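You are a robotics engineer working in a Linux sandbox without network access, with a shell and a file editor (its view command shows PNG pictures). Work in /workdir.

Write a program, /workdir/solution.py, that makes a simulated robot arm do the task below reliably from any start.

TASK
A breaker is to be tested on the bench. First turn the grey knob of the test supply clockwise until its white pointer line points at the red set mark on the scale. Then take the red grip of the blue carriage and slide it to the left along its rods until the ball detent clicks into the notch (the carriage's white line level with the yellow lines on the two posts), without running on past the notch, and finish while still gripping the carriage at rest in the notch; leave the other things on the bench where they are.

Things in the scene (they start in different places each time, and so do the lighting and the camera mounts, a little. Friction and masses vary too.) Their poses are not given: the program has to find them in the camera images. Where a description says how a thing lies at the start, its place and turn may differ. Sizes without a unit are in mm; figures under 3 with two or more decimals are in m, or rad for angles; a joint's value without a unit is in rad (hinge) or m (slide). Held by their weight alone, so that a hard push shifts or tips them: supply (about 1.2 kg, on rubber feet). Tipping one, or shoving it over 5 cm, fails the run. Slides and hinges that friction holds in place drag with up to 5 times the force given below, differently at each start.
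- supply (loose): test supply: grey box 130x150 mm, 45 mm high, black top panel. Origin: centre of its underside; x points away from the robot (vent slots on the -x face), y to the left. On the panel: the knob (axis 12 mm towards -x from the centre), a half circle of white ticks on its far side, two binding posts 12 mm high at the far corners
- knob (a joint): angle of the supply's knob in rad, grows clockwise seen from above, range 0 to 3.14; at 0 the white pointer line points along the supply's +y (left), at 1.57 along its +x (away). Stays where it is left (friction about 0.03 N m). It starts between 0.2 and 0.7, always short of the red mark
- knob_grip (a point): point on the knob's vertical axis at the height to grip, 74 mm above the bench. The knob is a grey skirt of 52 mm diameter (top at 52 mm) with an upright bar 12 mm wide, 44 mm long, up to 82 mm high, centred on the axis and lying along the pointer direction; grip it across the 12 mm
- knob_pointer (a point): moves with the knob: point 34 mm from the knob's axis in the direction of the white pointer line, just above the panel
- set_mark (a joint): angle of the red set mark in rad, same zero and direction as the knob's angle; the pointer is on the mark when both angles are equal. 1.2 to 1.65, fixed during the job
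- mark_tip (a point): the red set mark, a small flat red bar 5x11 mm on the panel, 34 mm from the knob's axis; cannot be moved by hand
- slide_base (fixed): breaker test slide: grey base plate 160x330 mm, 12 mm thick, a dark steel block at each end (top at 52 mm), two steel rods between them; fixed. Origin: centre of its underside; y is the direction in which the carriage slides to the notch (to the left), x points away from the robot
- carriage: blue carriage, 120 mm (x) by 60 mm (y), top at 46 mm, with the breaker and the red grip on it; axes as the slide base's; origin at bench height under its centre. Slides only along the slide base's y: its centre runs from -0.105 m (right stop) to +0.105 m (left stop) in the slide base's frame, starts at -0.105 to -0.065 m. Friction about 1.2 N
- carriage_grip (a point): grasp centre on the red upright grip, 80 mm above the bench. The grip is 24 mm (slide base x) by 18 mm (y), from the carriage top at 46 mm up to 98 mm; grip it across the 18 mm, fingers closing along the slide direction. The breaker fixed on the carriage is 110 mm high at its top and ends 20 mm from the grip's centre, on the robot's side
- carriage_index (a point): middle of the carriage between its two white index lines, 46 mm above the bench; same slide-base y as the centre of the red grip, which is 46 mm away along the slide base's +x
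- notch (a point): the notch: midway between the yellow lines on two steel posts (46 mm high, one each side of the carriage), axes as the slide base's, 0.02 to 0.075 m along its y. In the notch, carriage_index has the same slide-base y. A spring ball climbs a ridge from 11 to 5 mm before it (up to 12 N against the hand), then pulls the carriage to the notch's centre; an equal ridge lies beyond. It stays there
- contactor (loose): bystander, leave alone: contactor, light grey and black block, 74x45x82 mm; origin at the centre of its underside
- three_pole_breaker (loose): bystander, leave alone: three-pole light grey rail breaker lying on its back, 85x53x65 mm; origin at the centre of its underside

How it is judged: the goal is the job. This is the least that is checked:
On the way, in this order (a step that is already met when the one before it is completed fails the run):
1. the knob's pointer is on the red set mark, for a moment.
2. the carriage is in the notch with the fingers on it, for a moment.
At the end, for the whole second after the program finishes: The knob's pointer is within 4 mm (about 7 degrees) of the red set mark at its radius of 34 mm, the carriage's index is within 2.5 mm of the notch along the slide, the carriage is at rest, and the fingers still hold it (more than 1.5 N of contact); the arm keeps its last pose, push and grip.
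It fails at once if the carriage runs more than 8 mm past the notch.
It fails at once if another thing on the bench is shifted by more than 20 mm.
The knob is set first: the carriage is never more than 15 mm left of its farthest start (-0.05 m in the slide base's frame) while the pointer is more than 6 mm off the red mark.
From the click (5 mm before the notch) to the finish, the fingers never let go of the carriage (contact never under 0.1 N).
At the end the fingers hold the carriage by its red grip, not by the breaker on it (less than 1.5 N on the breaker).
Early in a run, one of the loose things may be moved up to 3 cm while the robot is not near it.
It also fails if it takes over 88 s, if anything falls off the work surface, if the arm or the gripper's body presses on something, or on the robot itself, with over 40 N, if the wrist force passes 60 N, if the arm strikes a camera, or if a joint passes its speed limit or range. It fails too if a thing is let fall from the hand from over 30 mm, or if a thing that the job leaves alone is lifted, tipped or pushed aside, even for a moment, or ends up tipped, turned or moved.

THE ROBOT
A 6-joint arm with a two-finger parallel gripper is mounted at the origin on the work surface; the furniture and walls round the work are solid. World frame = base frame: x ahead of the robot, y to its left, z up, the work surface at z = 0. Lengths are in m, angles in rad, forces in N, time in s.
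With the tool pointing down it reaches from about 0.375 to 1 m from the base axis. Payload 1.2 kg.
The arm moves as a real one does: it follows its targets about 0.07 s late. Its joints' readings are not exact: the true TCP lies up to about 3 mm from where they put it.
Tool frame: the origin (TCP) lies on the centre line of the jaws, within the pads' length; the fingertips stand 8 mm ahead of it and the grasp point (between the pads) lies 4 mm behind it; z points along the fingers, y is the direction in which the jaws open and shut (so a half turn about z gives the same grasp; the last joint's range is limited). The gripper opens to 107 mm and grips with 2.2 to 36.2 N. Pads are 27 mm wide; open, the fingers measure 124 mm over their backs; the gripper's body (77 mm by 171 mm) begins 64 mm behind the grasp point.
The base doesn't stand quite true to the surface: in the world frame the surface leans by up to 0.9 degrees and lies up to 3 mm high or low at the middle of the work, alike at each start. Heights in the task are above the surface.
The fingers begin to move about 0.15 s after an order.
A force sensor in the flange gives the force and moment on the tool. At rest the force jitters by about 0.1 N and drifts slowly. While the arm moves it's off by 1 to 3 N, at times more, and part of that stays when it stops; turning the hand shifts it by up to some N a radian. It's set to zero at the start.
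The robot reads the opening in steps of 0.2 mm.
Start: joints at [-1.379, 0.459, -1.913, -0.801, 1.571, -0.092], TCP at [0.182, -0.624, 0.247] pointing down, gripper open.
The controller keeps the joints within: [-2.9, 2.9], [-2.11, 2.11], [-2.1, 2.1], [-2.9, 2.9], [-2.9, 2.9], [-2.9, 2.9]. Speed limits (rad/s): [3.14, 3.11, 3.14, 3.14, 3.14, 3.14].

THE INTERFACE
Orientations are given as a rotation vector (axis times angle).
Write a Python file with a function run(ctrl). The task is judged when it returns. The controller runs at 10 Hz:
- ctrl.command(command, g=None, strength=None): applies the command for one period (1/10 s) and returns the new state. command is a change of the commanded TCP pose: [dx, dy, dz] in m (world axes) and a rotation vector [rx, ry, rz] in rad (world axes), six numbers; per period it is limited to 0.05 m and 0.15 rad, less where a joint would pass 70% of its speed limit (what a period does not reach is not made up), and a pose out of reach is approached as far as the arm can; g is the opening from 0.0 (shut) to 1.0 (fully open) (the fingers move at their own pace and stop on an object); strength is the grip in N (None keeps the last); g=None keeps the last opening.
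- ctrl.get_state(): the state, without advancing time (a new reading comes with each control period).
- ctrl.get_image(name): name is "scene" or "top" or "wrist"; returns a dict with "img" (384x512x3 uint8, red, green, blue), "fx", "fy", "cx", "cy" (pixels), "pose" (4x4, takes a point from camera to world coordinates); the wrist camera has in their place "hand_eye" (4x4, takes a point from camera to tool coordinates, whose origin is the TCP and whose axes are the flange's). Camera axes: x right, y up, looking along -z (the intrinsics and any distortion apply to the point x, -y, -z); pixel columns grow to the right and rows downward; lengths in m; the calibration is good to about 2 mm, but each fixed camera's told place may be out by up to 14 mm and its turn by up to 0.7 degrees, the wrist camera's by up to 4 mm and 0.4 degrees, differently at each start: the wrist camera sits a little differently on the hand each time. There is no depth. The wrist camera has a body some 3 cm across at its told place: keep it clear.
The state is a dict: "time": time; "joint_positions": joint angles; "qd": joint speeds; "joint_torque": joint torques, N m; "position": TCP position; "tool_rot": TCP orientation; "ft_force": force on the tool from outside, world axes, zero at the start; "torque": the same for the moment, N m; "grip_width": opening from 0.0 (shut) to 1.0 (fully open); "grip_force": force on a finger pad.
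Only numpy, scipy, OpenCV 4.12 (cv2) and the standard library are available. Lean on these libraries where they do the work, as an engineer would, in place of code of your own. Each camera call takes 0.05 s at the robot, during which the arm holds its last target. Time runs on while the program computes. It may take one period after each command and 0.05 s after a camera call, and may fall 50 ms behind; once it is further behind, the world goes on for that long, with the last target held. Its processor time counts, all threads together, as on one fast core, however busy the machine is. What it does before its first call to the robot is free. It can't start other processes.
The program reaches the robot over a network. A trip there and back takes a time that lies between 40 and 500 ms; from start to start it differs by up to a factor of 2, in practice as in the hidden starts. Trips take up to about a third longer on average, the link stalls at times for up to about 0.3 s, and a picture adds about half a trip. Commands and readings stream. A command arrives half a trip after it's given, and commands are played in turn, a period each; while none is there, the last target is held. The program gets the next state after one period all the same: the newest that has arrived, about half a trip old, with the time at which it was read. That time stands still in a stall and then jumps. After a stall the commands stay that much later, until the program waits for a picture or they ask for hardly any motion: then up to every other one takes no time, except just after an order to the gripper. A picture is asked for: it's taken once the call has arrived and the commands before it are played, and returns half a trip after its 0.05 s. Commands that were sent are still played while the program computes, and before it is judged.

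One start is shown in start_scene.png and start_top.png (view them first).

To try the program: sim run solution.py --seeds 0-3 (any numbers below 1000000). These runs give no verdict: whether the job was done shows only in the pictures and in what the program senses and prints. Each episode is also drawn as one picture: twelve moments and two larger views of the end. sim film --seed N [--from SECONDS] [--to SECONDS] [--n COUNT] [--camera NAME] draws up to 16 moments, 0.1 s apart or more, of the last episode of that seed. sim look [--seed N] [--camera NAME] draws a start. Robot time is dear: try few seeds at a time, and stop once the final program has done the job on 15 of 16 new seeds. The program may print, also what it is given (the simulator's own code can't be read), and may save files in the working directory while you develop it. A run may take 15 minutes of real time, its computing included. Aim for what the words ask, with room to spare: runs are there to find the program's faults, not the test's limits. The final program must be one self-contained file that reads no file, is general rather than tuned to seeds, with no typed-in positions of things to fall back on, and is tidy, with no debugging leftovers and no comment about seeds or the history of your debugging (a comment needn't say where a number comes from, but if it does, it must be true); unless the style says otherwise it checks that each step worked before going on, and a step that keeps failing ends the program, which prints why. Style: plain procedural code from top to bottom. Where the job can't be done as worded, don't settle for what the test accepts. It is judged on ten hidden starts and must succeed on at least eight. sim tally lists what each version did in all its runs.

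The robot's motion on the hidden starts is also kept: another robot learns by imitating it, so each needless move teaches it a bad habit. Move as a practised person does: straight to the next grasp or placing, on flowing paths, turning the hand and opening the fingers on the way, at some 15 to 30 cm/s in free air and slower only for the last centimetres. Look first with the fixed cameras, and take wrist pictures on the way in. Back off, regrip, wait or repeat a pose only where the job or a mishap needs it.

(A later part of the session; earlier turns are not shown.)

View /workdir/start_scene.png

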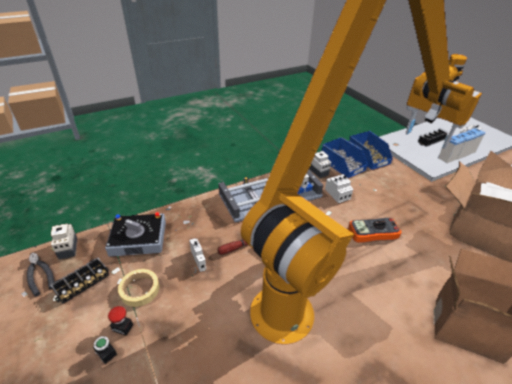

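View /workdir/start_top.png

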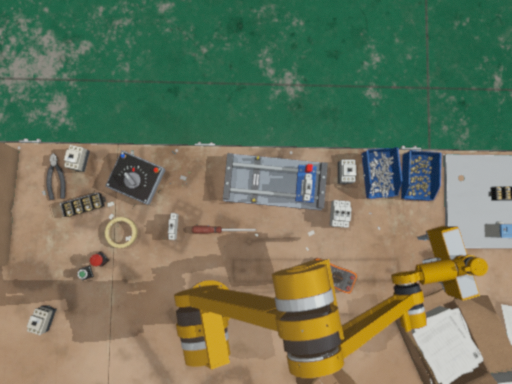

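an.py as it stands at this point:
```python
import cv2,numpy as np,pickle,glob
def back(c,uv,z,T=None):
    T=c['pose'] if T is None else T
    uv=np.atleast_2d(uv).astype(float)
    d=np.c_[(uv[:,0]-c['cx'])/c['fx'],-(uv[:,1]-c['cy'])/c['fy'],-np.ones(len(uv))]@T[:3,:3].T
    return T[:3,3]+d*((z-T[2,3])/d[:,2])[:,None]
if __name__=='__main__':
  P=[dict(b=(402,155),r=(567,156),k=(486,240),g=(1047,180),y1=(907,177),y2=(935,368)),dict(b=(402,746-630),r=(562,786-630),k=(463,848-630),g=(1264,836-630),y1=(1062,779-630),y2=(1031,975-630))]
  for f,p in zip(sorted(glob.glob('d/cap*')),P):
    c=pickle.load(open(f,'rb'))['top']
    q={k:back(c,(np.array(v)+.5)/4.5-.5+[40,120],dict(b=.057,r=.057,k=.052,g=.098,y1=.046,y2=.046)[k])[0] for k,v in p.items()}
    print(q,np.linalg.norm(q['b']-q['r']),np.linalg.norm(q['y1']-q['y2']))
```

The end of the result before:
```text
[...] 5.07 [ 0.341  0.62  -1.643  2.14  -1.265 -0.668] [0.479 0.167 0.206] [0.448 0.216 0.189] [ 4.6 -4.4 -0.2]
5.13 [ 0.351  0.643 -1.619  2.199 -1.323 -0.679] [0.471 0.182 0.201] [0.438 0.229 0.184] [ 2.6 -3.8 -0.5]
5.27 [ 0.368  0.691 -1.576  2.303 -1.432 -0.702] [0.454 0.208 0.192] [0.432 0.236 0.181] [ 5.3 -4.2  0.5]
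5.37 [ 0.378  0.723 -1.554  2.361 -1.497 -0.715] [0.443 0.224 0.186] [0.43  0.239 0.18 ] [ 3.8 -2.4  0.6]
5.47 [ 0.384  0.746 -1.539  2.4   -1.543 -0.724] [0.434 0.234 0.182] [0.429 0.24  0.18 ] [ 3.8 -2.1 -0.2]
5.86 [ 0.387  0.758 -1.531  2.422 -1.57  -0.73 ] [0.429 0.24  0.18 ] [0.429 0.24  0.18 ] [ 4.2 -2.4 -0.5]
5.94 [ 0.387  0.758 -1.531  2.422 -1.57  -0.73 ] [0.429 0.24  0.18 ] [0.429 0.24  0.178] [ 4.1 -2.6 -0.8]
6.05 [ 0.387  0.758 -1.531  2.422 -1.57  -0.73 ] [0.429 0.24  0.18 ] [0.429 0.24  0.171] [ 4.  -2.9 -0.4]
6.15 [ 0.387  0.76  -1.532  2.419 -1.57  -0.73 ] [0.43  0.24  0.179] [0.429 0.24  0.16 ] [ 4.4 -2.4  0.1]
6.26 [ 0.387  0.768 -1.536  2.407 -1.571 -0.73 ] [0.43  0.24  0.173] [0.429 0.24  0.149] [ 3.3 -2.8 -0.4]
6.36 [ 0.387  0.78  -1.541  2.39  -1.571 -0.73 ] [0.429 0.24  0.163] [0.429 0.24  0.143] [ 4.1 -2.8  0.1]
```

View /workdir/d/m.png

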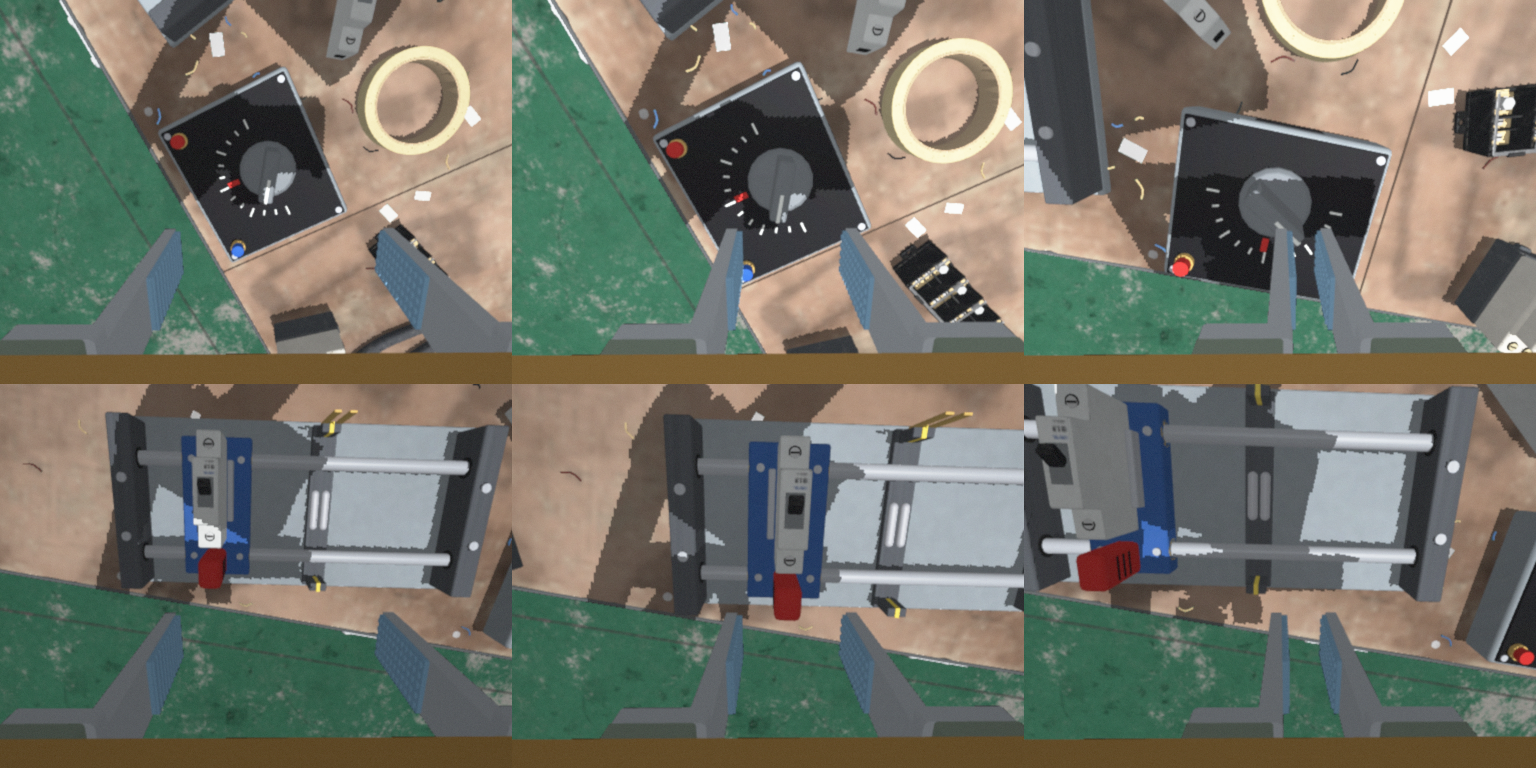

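```bash
cd /workdir; sim run cap3.py --seeds 1-2 | grep -v '^    [cs]'; python3 -c "
import cv2,numpy as np,pickle,glob
r=[]
for f in sorted(glob.glob('d/x_*')):
  c=pickle.load(open(f,'rb'))
  z=lambda a,k:cv2.resize(a[:,:,::-1],None,fx=k,fy=k,interpolation=cv2.INTER_CUBIC)
  r.append(np.hstack([z(c['k1']['img'][50:340,120:440],2.2),z(c['c1']['img'][:290,70:],2.2)]))
cv2.imwrite('d/m.png',np.vstack(r))
r=[]
for f in sorted(glob.glob('d/x_*')):
  c=pickle.load(open(f,'rb'))
  r.append(np.hstack([z(c[k]['img'][215:340,a:a+90],4.5) for k in ['start','k1'] for a in (115,355)]))
cv2.imwrite('d/z.png',np.vstack(r))
"
```

View /workdir/d/m.png

View /workdir/d/z.png

```text
seed 1: ran (16.62 s)
  peaks (forces smoothed over 0.04 s; joint_speed as a share of its limit): {'wrist_N': 1.09, 'joint_speed': 0.42}
  printed:
    [0.40637982 0.24303016] -0.25400228998635194 [ 0.39968325 -0.31494768] -0.1920052776320847
    k1 5.8083 [ 0.0001 -0.      0.0004] [-0.0001 -0.0005  0.0001] [ 0.41  0.73 -1.59  2.39 -1.57 -0.45] [-4.6 -0.6  0.3] [-0.    -0.    -0.     0.003 -0.001  0.   ]
    k2 6.9167 [-0.0002 -0.0001 -0.0007] [-0.0007  0.0017  0.0001] [ 0.41  0.79 -1.61  2.31 -1.57 -0.45] [-4.2  0.1  0.2] [-0.001 -0.002 -0.001 -0.002 -0.001 -0.   ]
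    k3 8.5417 [ 0.     -0.0001  0.0001] [ 0.0009  0.0001 -0.0001] [ 0.41  0.83 -1.62  2.26 -1.57  0.47] [-7.3  2.8  0.2] [-0.001  0.004  0.001  0.     0.     0.002]
seed 2: ran (15.6 s)
  peaks (forces smoothed over 0.04 s; joint_speed as a share of its limit): {'wrist_N': 1.42, 'joint_speed': 0.42}
  printed:
    [0.3962715  0.18828771] -0.6442030968507415 [ 0.47969943 -0.31330283] 0.03438147571406162
    k1 5.4583 [ 0.0001 -0.0001  0.0003] [-0.0001 -0.0004 -0.0001] [ 0.31  0.68 -1.7   2.33 -1.57 -0.17] [-2.2 -0.9  0.3] [ 0.     0.001 -0.     0.002 -0.006 -0.   ]
    k2 6.5 [-0.0002 -0.     -0.0006] [-0.0004  0.0018  0.0003] [ 0.31  0.74 -1.72  2.25 -1.57 -0.17] [-1.8 -2.2 -0.7] [ 0.    -0.002  0.002 -0.001  0.001 -0.   ]
    k3 8.025 [-0.      0.0002  0.0002] [ 0.0009 -0.0002  0.0005] [ 0.31  0.79 -1.73  2.19 -1.57  0.75] [-2.7 -0.7  0.4] [-0.     0.003  0.    -0.001 -0.001  0.004]
seed 1 drawn, picture: /workdir/pics/film_8_1.png
seed 2 drawn, picture: /workdir/pics/film_8_2.png
2 run
```

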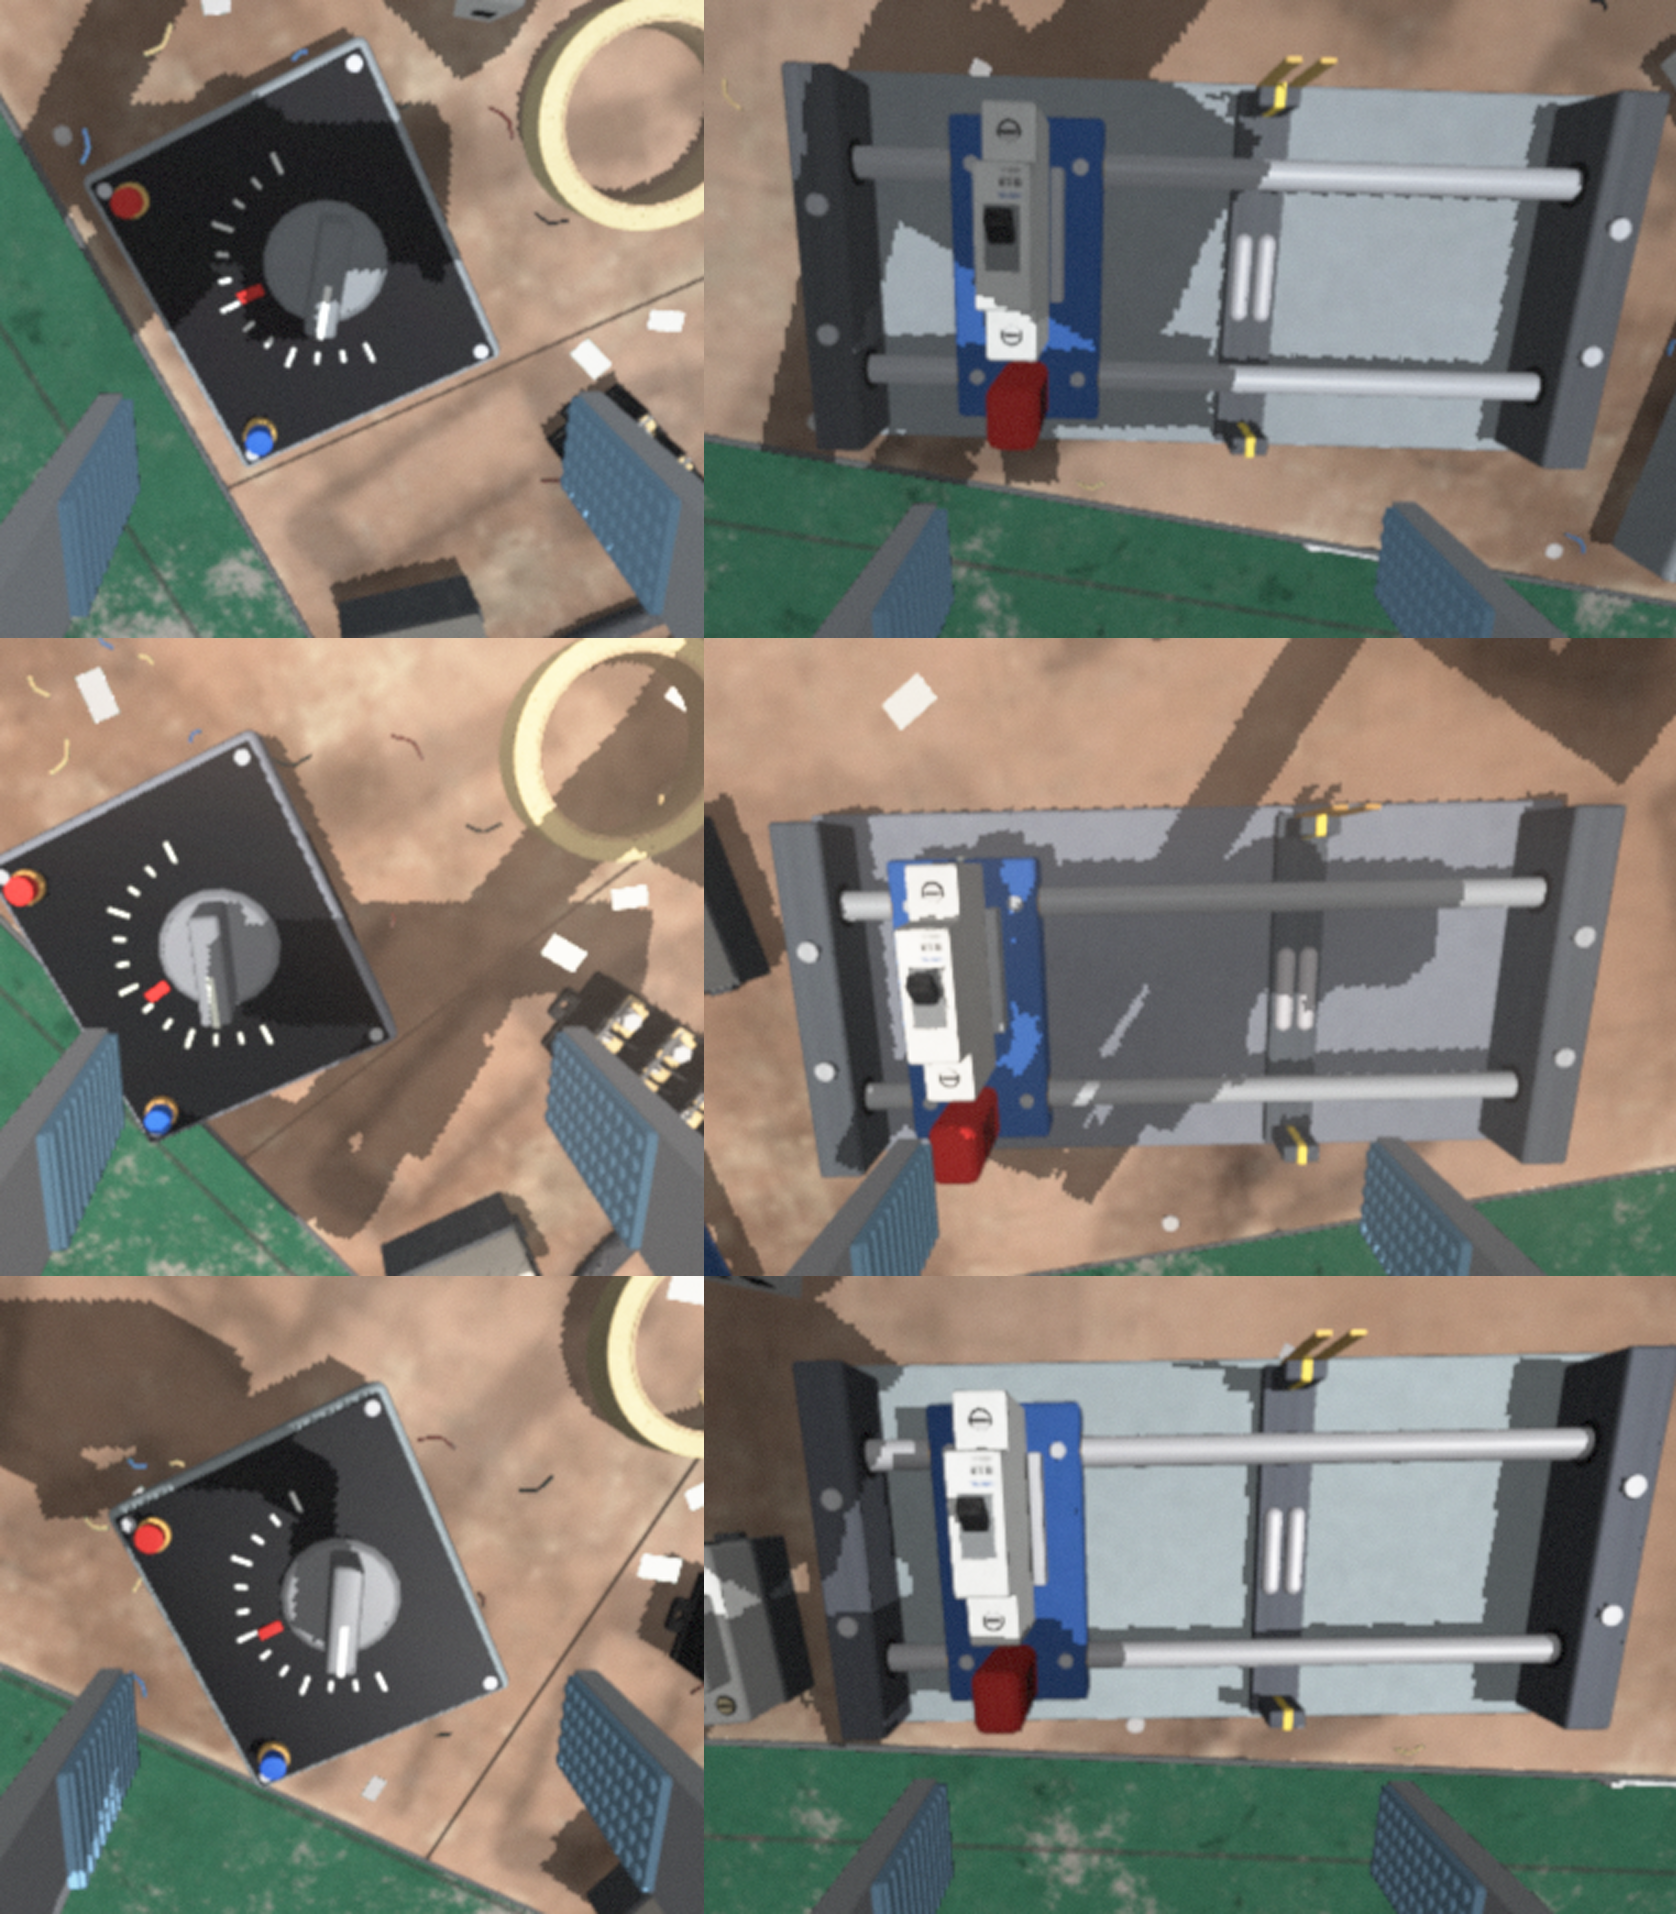

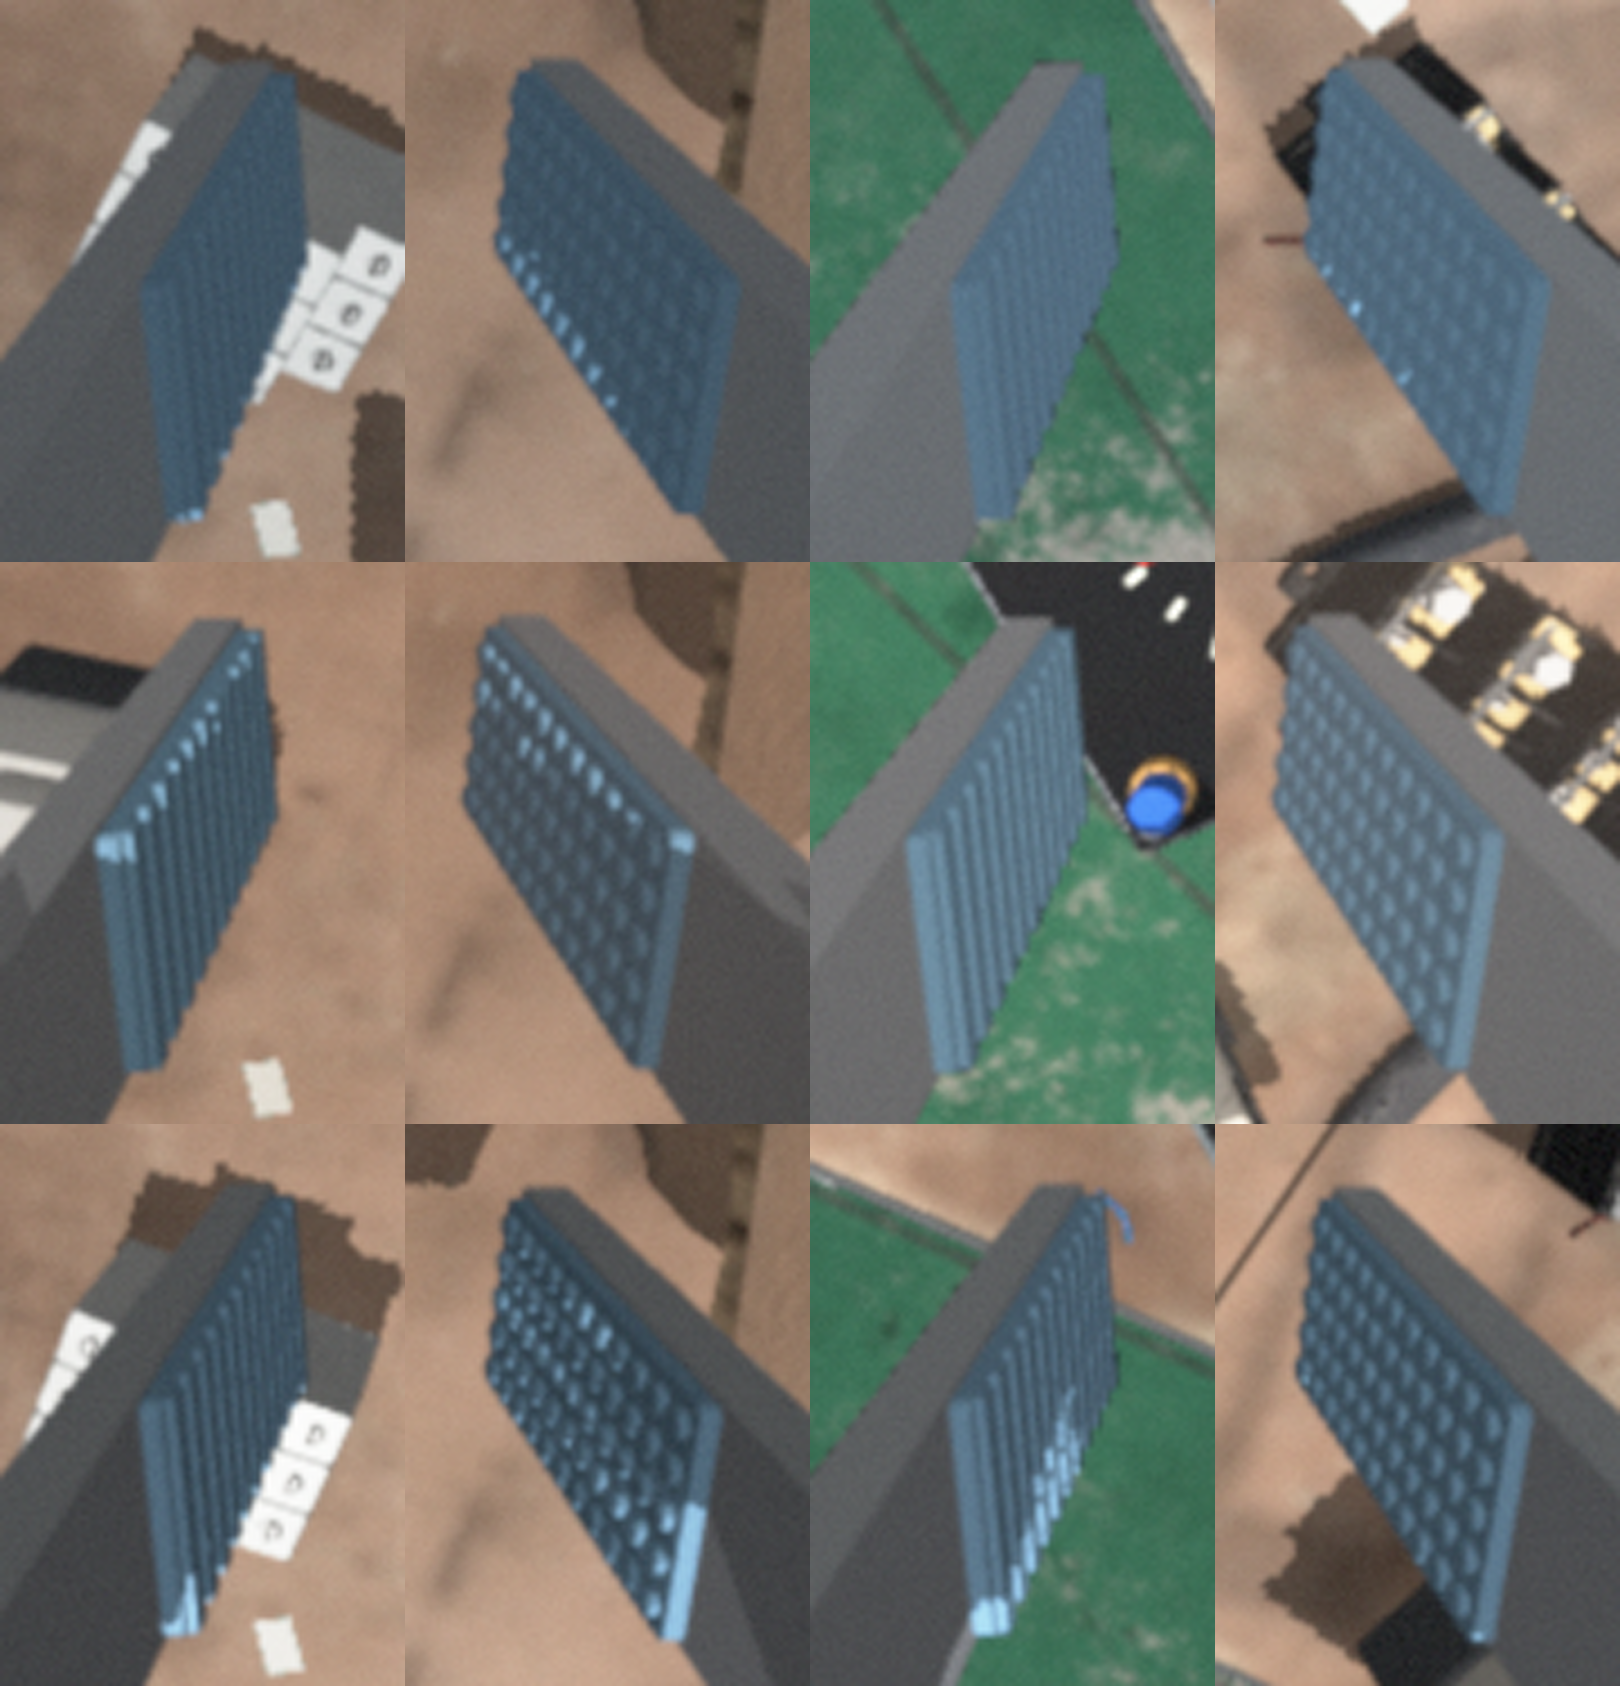

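```bash
cd /workdir; cat > an3.py <<'E'
import cv2,numpy as np,pickle,glob
from scipy.spatial.transform import Rotation as Rot
from an import back
def cam(w):
    T=np.eye(4);T[:3,:3]=Rot.from_rotvec(w['s']['tool_rot']).as_matrix();T[:3,3]=w['s']['position'];w=dict(w);w['pose']=T@w['hand_eye'];return w
def proj(c,P):
    q=(P-c['pose'][:3,3])@c['pose'][:3,:3]
    return np.stack([c['cx']+c['fx']*q[...,0]/-q[...,2],c['cy']+c['fy']*q[...,1]/q[...,2]],-1)
def ortho(c,o,yaw,z,hx,hy,res):
    X,Y=np.meshgrid(np.arange(hx,-hx,-res),np.arange(hy,-hy,-res),indexing='ij')
    P=np.stack([o[0]+X*np.cos(yaw)-Y*np.sin(yaw),o[1]+X*np.sin(yaw)+Y*np.cos(yaw),0*X+z],-1)
    return cv2.remap(c['img'],proj(c,P).astype(np.float32),None,cv2.INTER_CUBIC)
if __name__=='__main__':
  C=[pickle.load(open(f,'rb')) for f in sorted(glob.glob('d/x_*'))]
  for c in C: print(c['k1']['s']['position'])
  c=C[2]
  r=[]
  for c in C:
    k=cam(c['k2']); R=Rot.from_rotvec(k['s']['tool_rot']).as_matrix(); yaw=np.arctan2(R[1,0],R[0,0])-np.pi-1.12
    r.append(np.vstack([ortho(k,k['s']['position'],yaw,z,.1,.1,.0004) for z in (.045,.082)]))
  cv2.imwrite('d/m.png',np.hstack(r)[:,:,::-1])
  r=[]
  for c in C:
    k=cam(c['c1']); R=Rot.from_rotvec(k['s']['tool_rot']).as_matrix(); yaw=np.arctan2(R[1,0],R[0,0])-np.pi
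    r.append(ortho(k,k['s']['position']+[-.046,.03,0],yaw,.046,.11,.22,.0004))
  cv2.imwrite('d/z.png',np.vstack(r)[:,:,::-1])
E
python3 an3.py
```

View /workdir/d/m.png

View /workdir/d/z.png

```text
[0.42937511 0.23977235 0.18038132]
[0.40648662 0.24302727 0.18038712]
[0.3963905  0.18815234 0.18032665]
```

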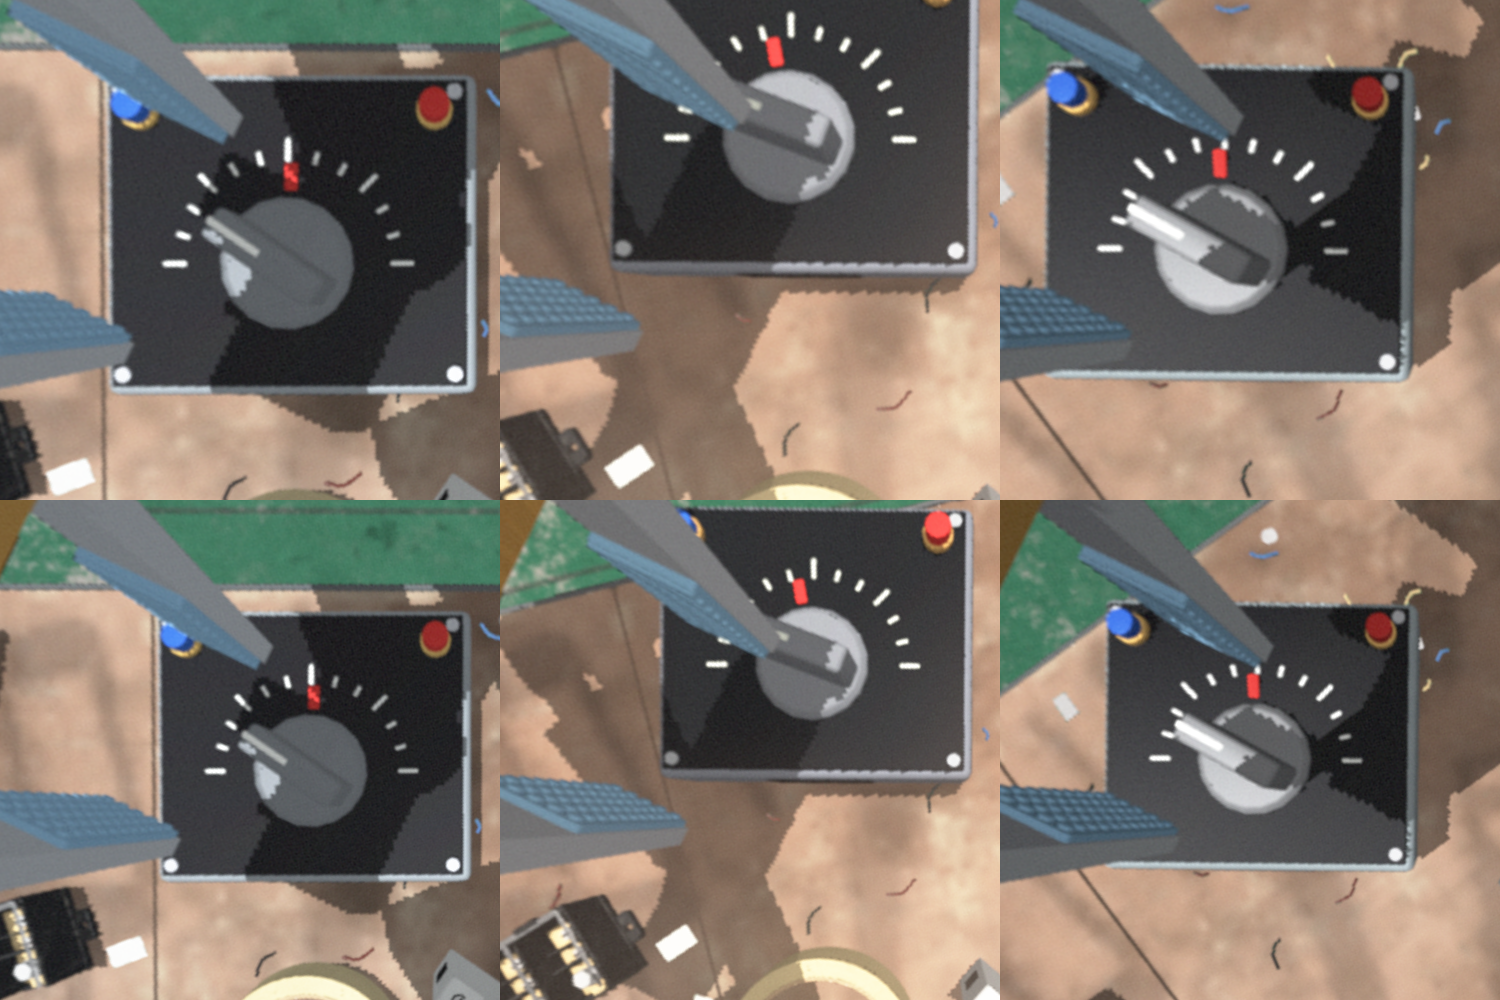

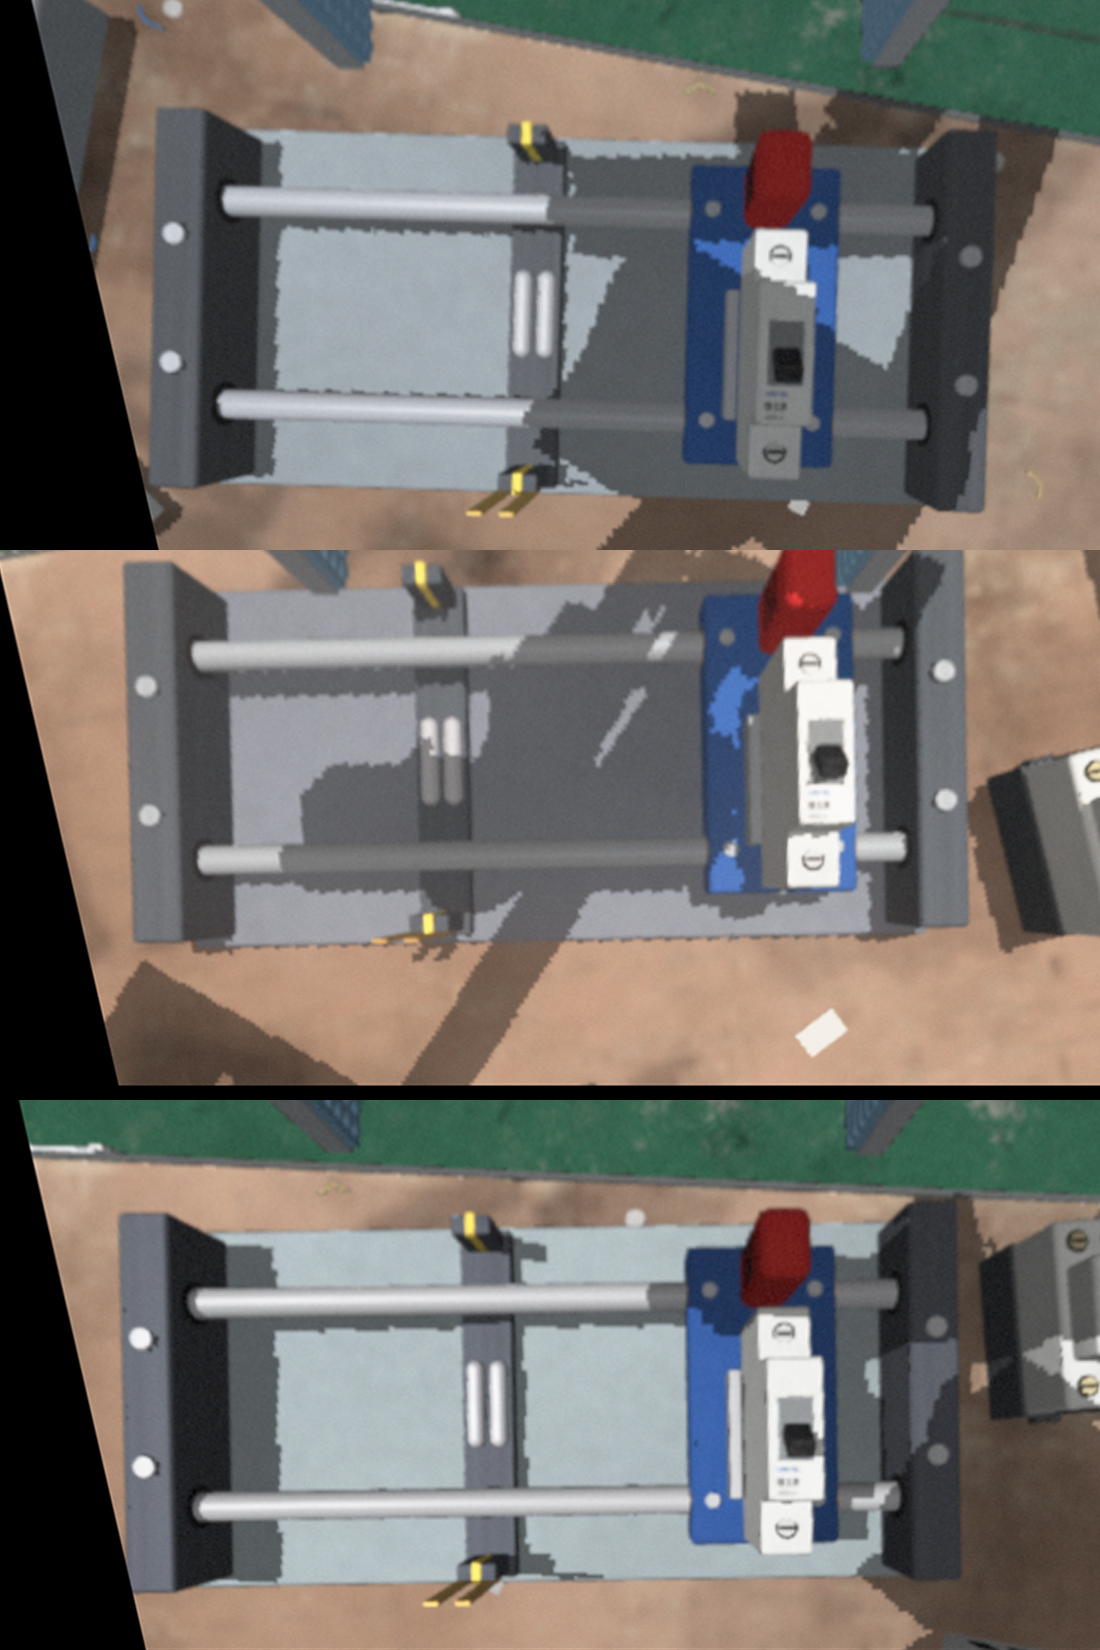

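```bash
cd /workdir; cat > ba.py <<'E'
from an3 import *
from scipy.spatial import cKDTree
from scipy.optimize import least_squares
np.set_printoptions(precision=2,suppress=True,linewidth=200)
C=[pickle.load(open(f,'rb')) for f in sorted(glob.glob('d/x_*'))]
def dots(c,z):
    px=c['fx']/(c['pose'][2,3]-z)
    g=np.log(cv2.GaussianBlur(c['img'][...,:2].min(2).astype(np.float32),(0,0),.6)+10)
    k=int(.011*px)|1
    t=cv2.morphologyEx(g,cv2.MORPH_TOPHAT,cv2.getStructuringElement(cv2.MORPH_ELLIPSE,(k,k)))
    m=(t>.3)&(t>.5*cv2.dilate(t,np.ones((3,3))))
    n,l,s,cc=cv2.connectedComponentsWithStats(m.astype(np.uint8),connectivity=4)
    ok=(s[:,4]>(.002*px)**2)&(s[:,2:4].max(1)<.015*px)
    return cc[ok],m
def place(m,p): return Rot.from_euler('z',p[3]).apply(m)+p[:3]
def fit(c,model,g,tol):
    uv,m=dots(c,model[0,2]); xy=back(c,uv,model[0,2])[:,:2]; best=0
    for y in g[2]+np.linspace(-.12,.12,13):
        o=(xy[:,None]-place(model,[0,0,0,y])[:,:2]).reshape(-1,2); o=o[np.linalg.norm(o-g[:2],axis=1)<.07]
        n=cKDTree(o).query_ball_point(o,tol,return_length=True)
        if n.max()>best: best=n.max(); p=np.r_[o[n.argmax()],0,y]
    for t in (tol*2000,3,2.5):
        d,i=cKDTree(uv).query(proj(c,place(model,p))); ok=d<t
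        r=least_squares(lambda p:(proj(c,place(model[ok],p))-uv[i[ok]]).ravel(),p,loss='soft_l1',f_scale=.5,x_scale=.001);p=r.x
    return p,ok,uv[i],np.sqrt(np.mean(r.fun**2))
def sup(a=.045,b=.043,sx=.044,sx2=.068,sy=.066,dz=0.001):
    t=np.radians(np.arange(13)*15); r=np.where(np.arange(13)%3,b,a)
    return np.r_[np.c_[r*np.sin(t),r*np.cos(t),.046+0*t],[[x,y,.046+dz] for x in(-sx,sx2) for y in (sy,-sy)]]
def sli(a=.025,b=.155): return np.array([[x,y,.054] for x in (a,-a) for y in (b,-b)])
def padmask(img):
    f=cv2.GaussianBlur(img.astype(np.float32),(0,0),.7); r,g,b=f[...,0],f[...,1],f[...,2]
    return ((b-r)/(b+r)>.12)&((b-r)/(b+r)<.40)&(b>g)
if __name__=='__main__':
  V=[];vis=[]
  for j,c in enumerate(C):
    for k in ['k1','k2','k3','c1','c2']:
        w=cam(c[k]); s=c['k1' if k[0]=='k' else 'c1']['s']; R=Rot.from_rotvec(s['tool_rot']).as_matrix(); yaw=np.arctan2(R[1,0],R[0,0])-np.pi
        if k[0]=='k': p,ok,uv,e=fit(w,sup(),np.r_[s['position'][:2],yaw-1.12],.002)
        else: p,ok,uv,e=fit(w,sli(),np.r_[s['position'][:2]+[-.046,.03],yaw],.005)
        print(j,k,p*[1e3,1e3,1e3,57.3],ok.sum(),e)
        if ok.sum()>=4: V.append((j,k,p,ok,uv))
        im=w['img'].copy(); im[dots(w,.05)[1]]=(0,255,255); im[padmask(w['img'])]=(255,0,255)
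        for u in uv[ok]: cv2.circle(im,tuple(np.round(u).astype(int)),6,(255,0,0))
        vis.append(im)
  cv2.imwrite('d/m.png',np.hstack([np.vstack(vis[i*5:i*5+5]) for i in range(3)])[:,:,::-1])
  pickle.dump(V,open('d/V.pk','wb'))
E
python3 ba.py
```

View /workdir/d/m.png

```text
0 k1 [ 423.35  224.31    1.91 -360.1 ] 14 0.2641832214642674
0 k2 [ 423.59  223.73    2.17 -360.04] 16 0.2632121459975681
0 k3 [ 424.52  223.24    1.54 -360.27] 13 0.5596896574946932
0 c1 [ 405.9   -91.46    0.03 -351.16] 4 0.14105236987381697
0 c2 [ 406.26  -91.01    0.86 -351.44] 2 6.165787377646302e-09
1 k1 [ 444.28  216.39    1.37 -374.96] 14 0.22158547687018737
1 k2 [ 444.82  215.88    1.17 -375.  ] 12 0.2436118725606479
1 k3 [ 442.61  213.88    0.55 -375.13] 12 0.5675987112191687
1 c1 [ 384.22 -240.28    0.27   -9.89] 4 0.1654212683325423
1 c2 [ 383.89 -240.32   -0.44   -9.87] 2 1.2789769243681803e-13
2 k1 [ 402.09  197.41   -0.43 -397.69] 16 0.1493802465418688
2 k2 [ 402.55  196.59   -0.17 -397.61] 13 0.14906271125599294
2 k3 [ 403.29  194.6    -0.81 -397.95] 12 0.3255782904835431
2 c1 [ 424.06 -230.51   -0.53 -357.16] 4 0.14587801581322635
2 c2 [ 446.52 -277.87   16.26 -355.16] 2 1.1279516248228237e-13
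```

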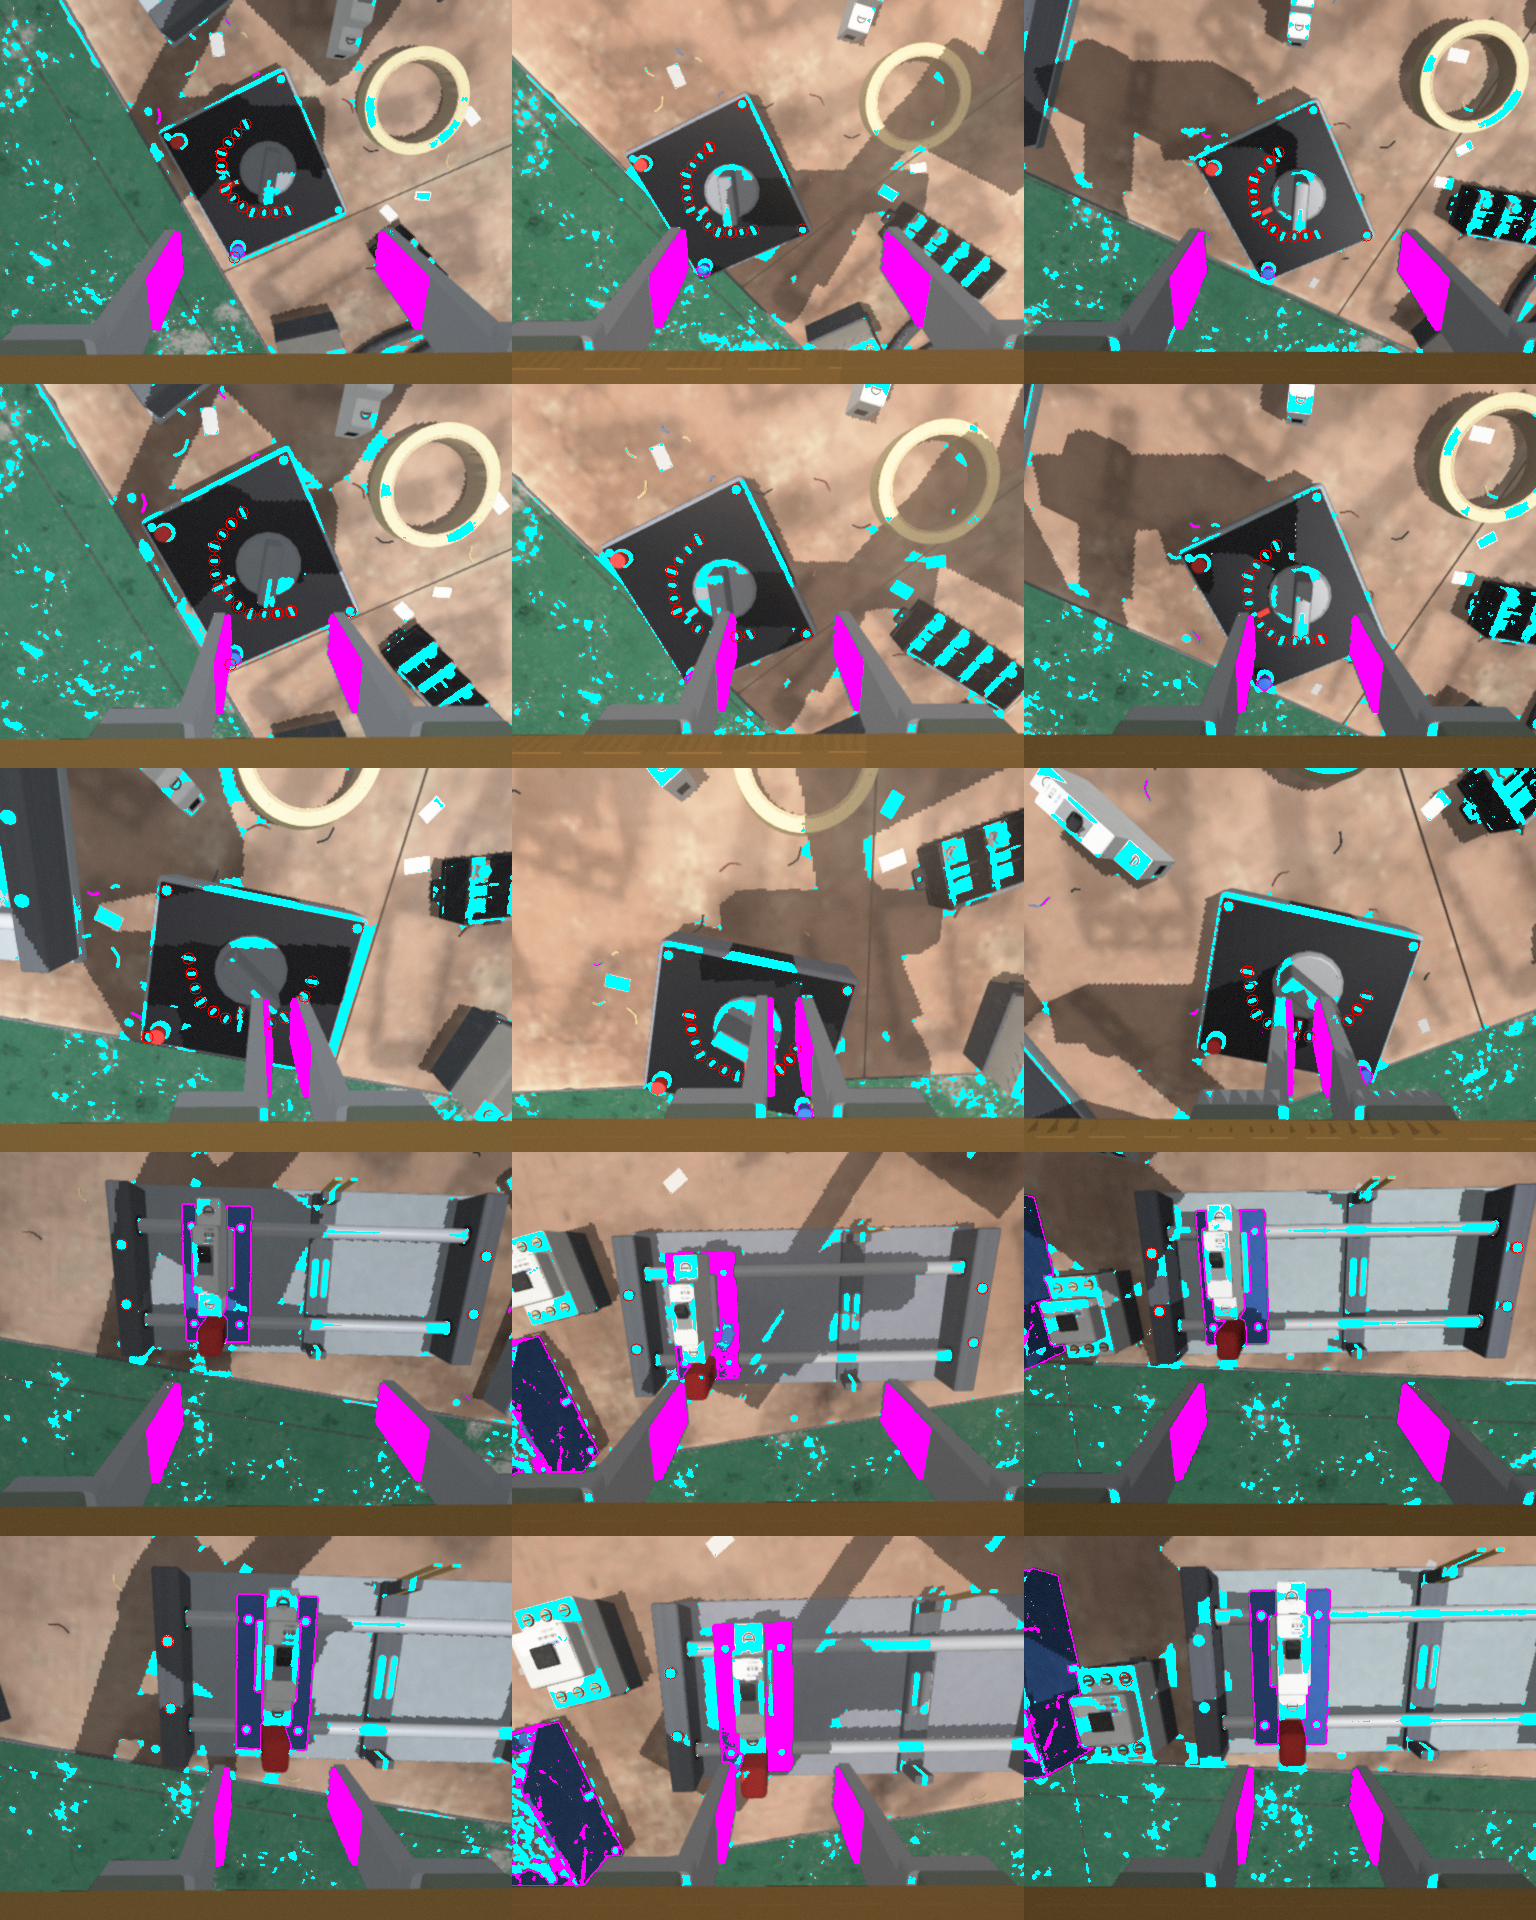

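```bash
cd /workdir; cat > ba2.py <<'E'
from ba import *
V=pickle.load(open('d/V.pk','rb'))
def padm(img):
    f=cv2.GaussianBlur(img.astype(np.float32),(0,0),.7); r,g,b=f[...,0],f[...,1],f[...,2]
    m=(((b-r)/(b+r)>.13)&(b>g)).astype(np.uint8); m[:215]=0
    return cv2.morphologyEx(m,cv2.MORPH_OPEN,np.ones((3,3)))
O=[]
for j,c in enumerate(C):
    for k in ['start','c1','c2','c3']:
        if j==1 and k in('c1','c2'): continue
        cs,_=cv2.findContours(cv2.resize(padm(c[k]['img']),None,fx=4,fy=4,interpolation=0),cv2.RETR_EXTERNAL,cv2.CHAIN_APPROX_NONE)
        cs=[(x[:,0]+.5)/4-.5 for x in cs if cv2.contourArea(x)>300*16]; cs=[x for x in cs if 150<x[:,0].mean()<430 and 260<x[:,1].mean()<300]
        cs.sort(key=lambda x:x[:,0].mean())
        if len(cs)==2:
            O.append((j,k,[x[::12] for x in cs]))
            if k=='start': print([(cv2.moments(x.astype(np.float32))['m00'],) for x in cs])
def sd(h,P):
    h=cv2.convexHull(h.astype(np.float32),returnPoints=False)[:,0],h; h=h[1][h[0]]
    e=np.roll(h,-1,0)-h; n=np.c_[e[:,1],-e[:,0]]/np.linalg.norm(e,axis=1)[:,None]
    return ((P[:,None]-h)*n).sum(2).max(1)
def he(w,d):
    H=w['hand_eye'].copy(); H[:3,3]+=d[:3]*1e-3; H[:3,:3]=Rot.from_rotvec(d[3:]*1e-3).as_matrix()@H[:3,:3]; w=dict(w); w['hand_eye']=H; return w
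def res(x,pads,views):
    D=x[:18].reshape(3,6); a,z0,z1,t,gp=x[18:23]*1e-3; sm=sup(*(x[23:28]*1e-3)); lm=sli(*(x[28:30]*1e-3)); K=x[30:33]; Pz=x[33:].reshape(3,2,6)*1e-3
    r=[D[:,:3].ravel()/2.,D[:,3:].ravel()/3.5,K/2,Pz[:,:,4:].ravel()/.01,(x[18:30]-x0[18:30])/3]
    def W(j,k):
        w=he(C[j][k],D[j]); w['fx']+=K[0];w['fy']+=K[0];w['cx']+=K[1];w['cy']+=K[2]; return w
    if pads:
      for j,k,cs in O:
        w=W(j,k); w['pose']=w['hand_eye']; h=w['s']['grip_width']*.107/2+gp
        for s,P in zip((-1,1),cs):
            r.append(sd(proj(w,np.array([[X,s*Y,Z] for X in (a,-a) for Y in (h,h+t) for Z in (z0,z1)])),P)/2)
    if views:
      for j,k,p,ok,uv in V:
        q=Pz[j,int(k[0]=='c')]; m=(sm if k[0]=='k' else lm)[ok]
        r.append((proj(cam(W(j,k)),Rot.from_euler('ZXY',q[3:]).apply(m)+q[:3])-uv[ok]).ravel()/.3)
    return np.concatenate(r)
P0=np.zeros((3,2,6))
for j,k,p,ok,uv in V:
    if k[1]=='1': P0[j,int(k[0]=='c'),:4]=p*1e3
x0=np.r_[np.zeros(18),13,-33,7,2,0,45,43,44,68,66,25,155,0,0,0,P0.ravel()]
for pv in [(1,0),(0,1),(1,1)]:
    r=least_squares(res,x0,args=pv,loss='soft_l1',diff_step=None,max_nfev=40); x=r.x
    print(pv,r.cost,len(r.fun)); print(x[:18].reshape(3,6),x[18:23],x[23:30],x[30:33]); 
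    if pv[1]: print(x[33:].reshape(6,6))
E
python3 ba2.py
```

```text
[(2017.21875,), (2715.1875,)]
[(2072.375,), (1402.78125,)]
[(1960.71875,), (2574.0625,)]
(1, 0) 402.9421957040573 1738
[[ 1.   -1.36  1.39 -6.66  0.21  1.8 ]
 [ 0.43  3.75  0.76 -0.02  0.08  4.65]
 [ 1.75  0.13 -0.18  0.31  0.64 -1.05]] [ 11.74 -39.27   5.87   2.58  -0.03] [ 45.  43.  44.  68.  66.  25. 155.] [ 1.6   1.88 -0.26]
(0, 1) 71.39920953463661 313
[[-0.63  2.47 -0.01 -1.25  5.38 -0.37]
 [ 0.3   6.98  0.05  1.14  0.75 -0.56]
 [ 2.03  4.3   0.11  6.77 -2.04 -0.5 ]] [ 13. -33.   7.   2.   0.] [ 44.88  42.9   43.96  67.79  65.77  24.97 155.  ] [1.16 4.22 0.61]
[[  424.45   223.15     0.21 -6285.85     9.86   -14.1 ]
 [  404.99   -92.32    -1.07 -6128.37    -2.23    -1.23]
 [  442.75   217.4     -0.27 -6545.73     2.41   -19.8 ]
 [  384.33  -237.35    -0.95  -172.37    -2.31    -6.23]
 [  402.04   194.98    -1.51 -6941.66     7.39   -12.96]
 [  422.71  -232.3     -2.18 -6232.29    -0.99    -5.36]]
(1, 1) 537.7166458544306 2006
[[-0.68 -1.7   1.82 -7.13  4.2   2.62]
 [-0.86  2.8   1.13 -4.19  3.01  3.38]
 [ 0.57  0.24  0.41  3.16  1.35  0.23]] [ 11.79 -38.89   6.5    2.52   0.01] [ 44.89  42.92  44.01  67.7   65.72  24.93 155.01] [0.23 1.01 2.  ]
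[[  423.92   222.65    -1.43 -6287.45    18.84   -11.65]
 [  404.1    -91.93    -2.07 -6131.44     1.      -2.7 ]
 [  441.91   216.68    -1.38 -6547.91     5.76   -10.98]
 [  383.59  -236.92    -1.51  -176.69     0.93    -5.83]
 [  401.15   194.57    -1.77 -6940.99     8.98    -5.22]
 [  421.84  -232.37    -1.96 -6233.17     0.96    -4.75]]
```

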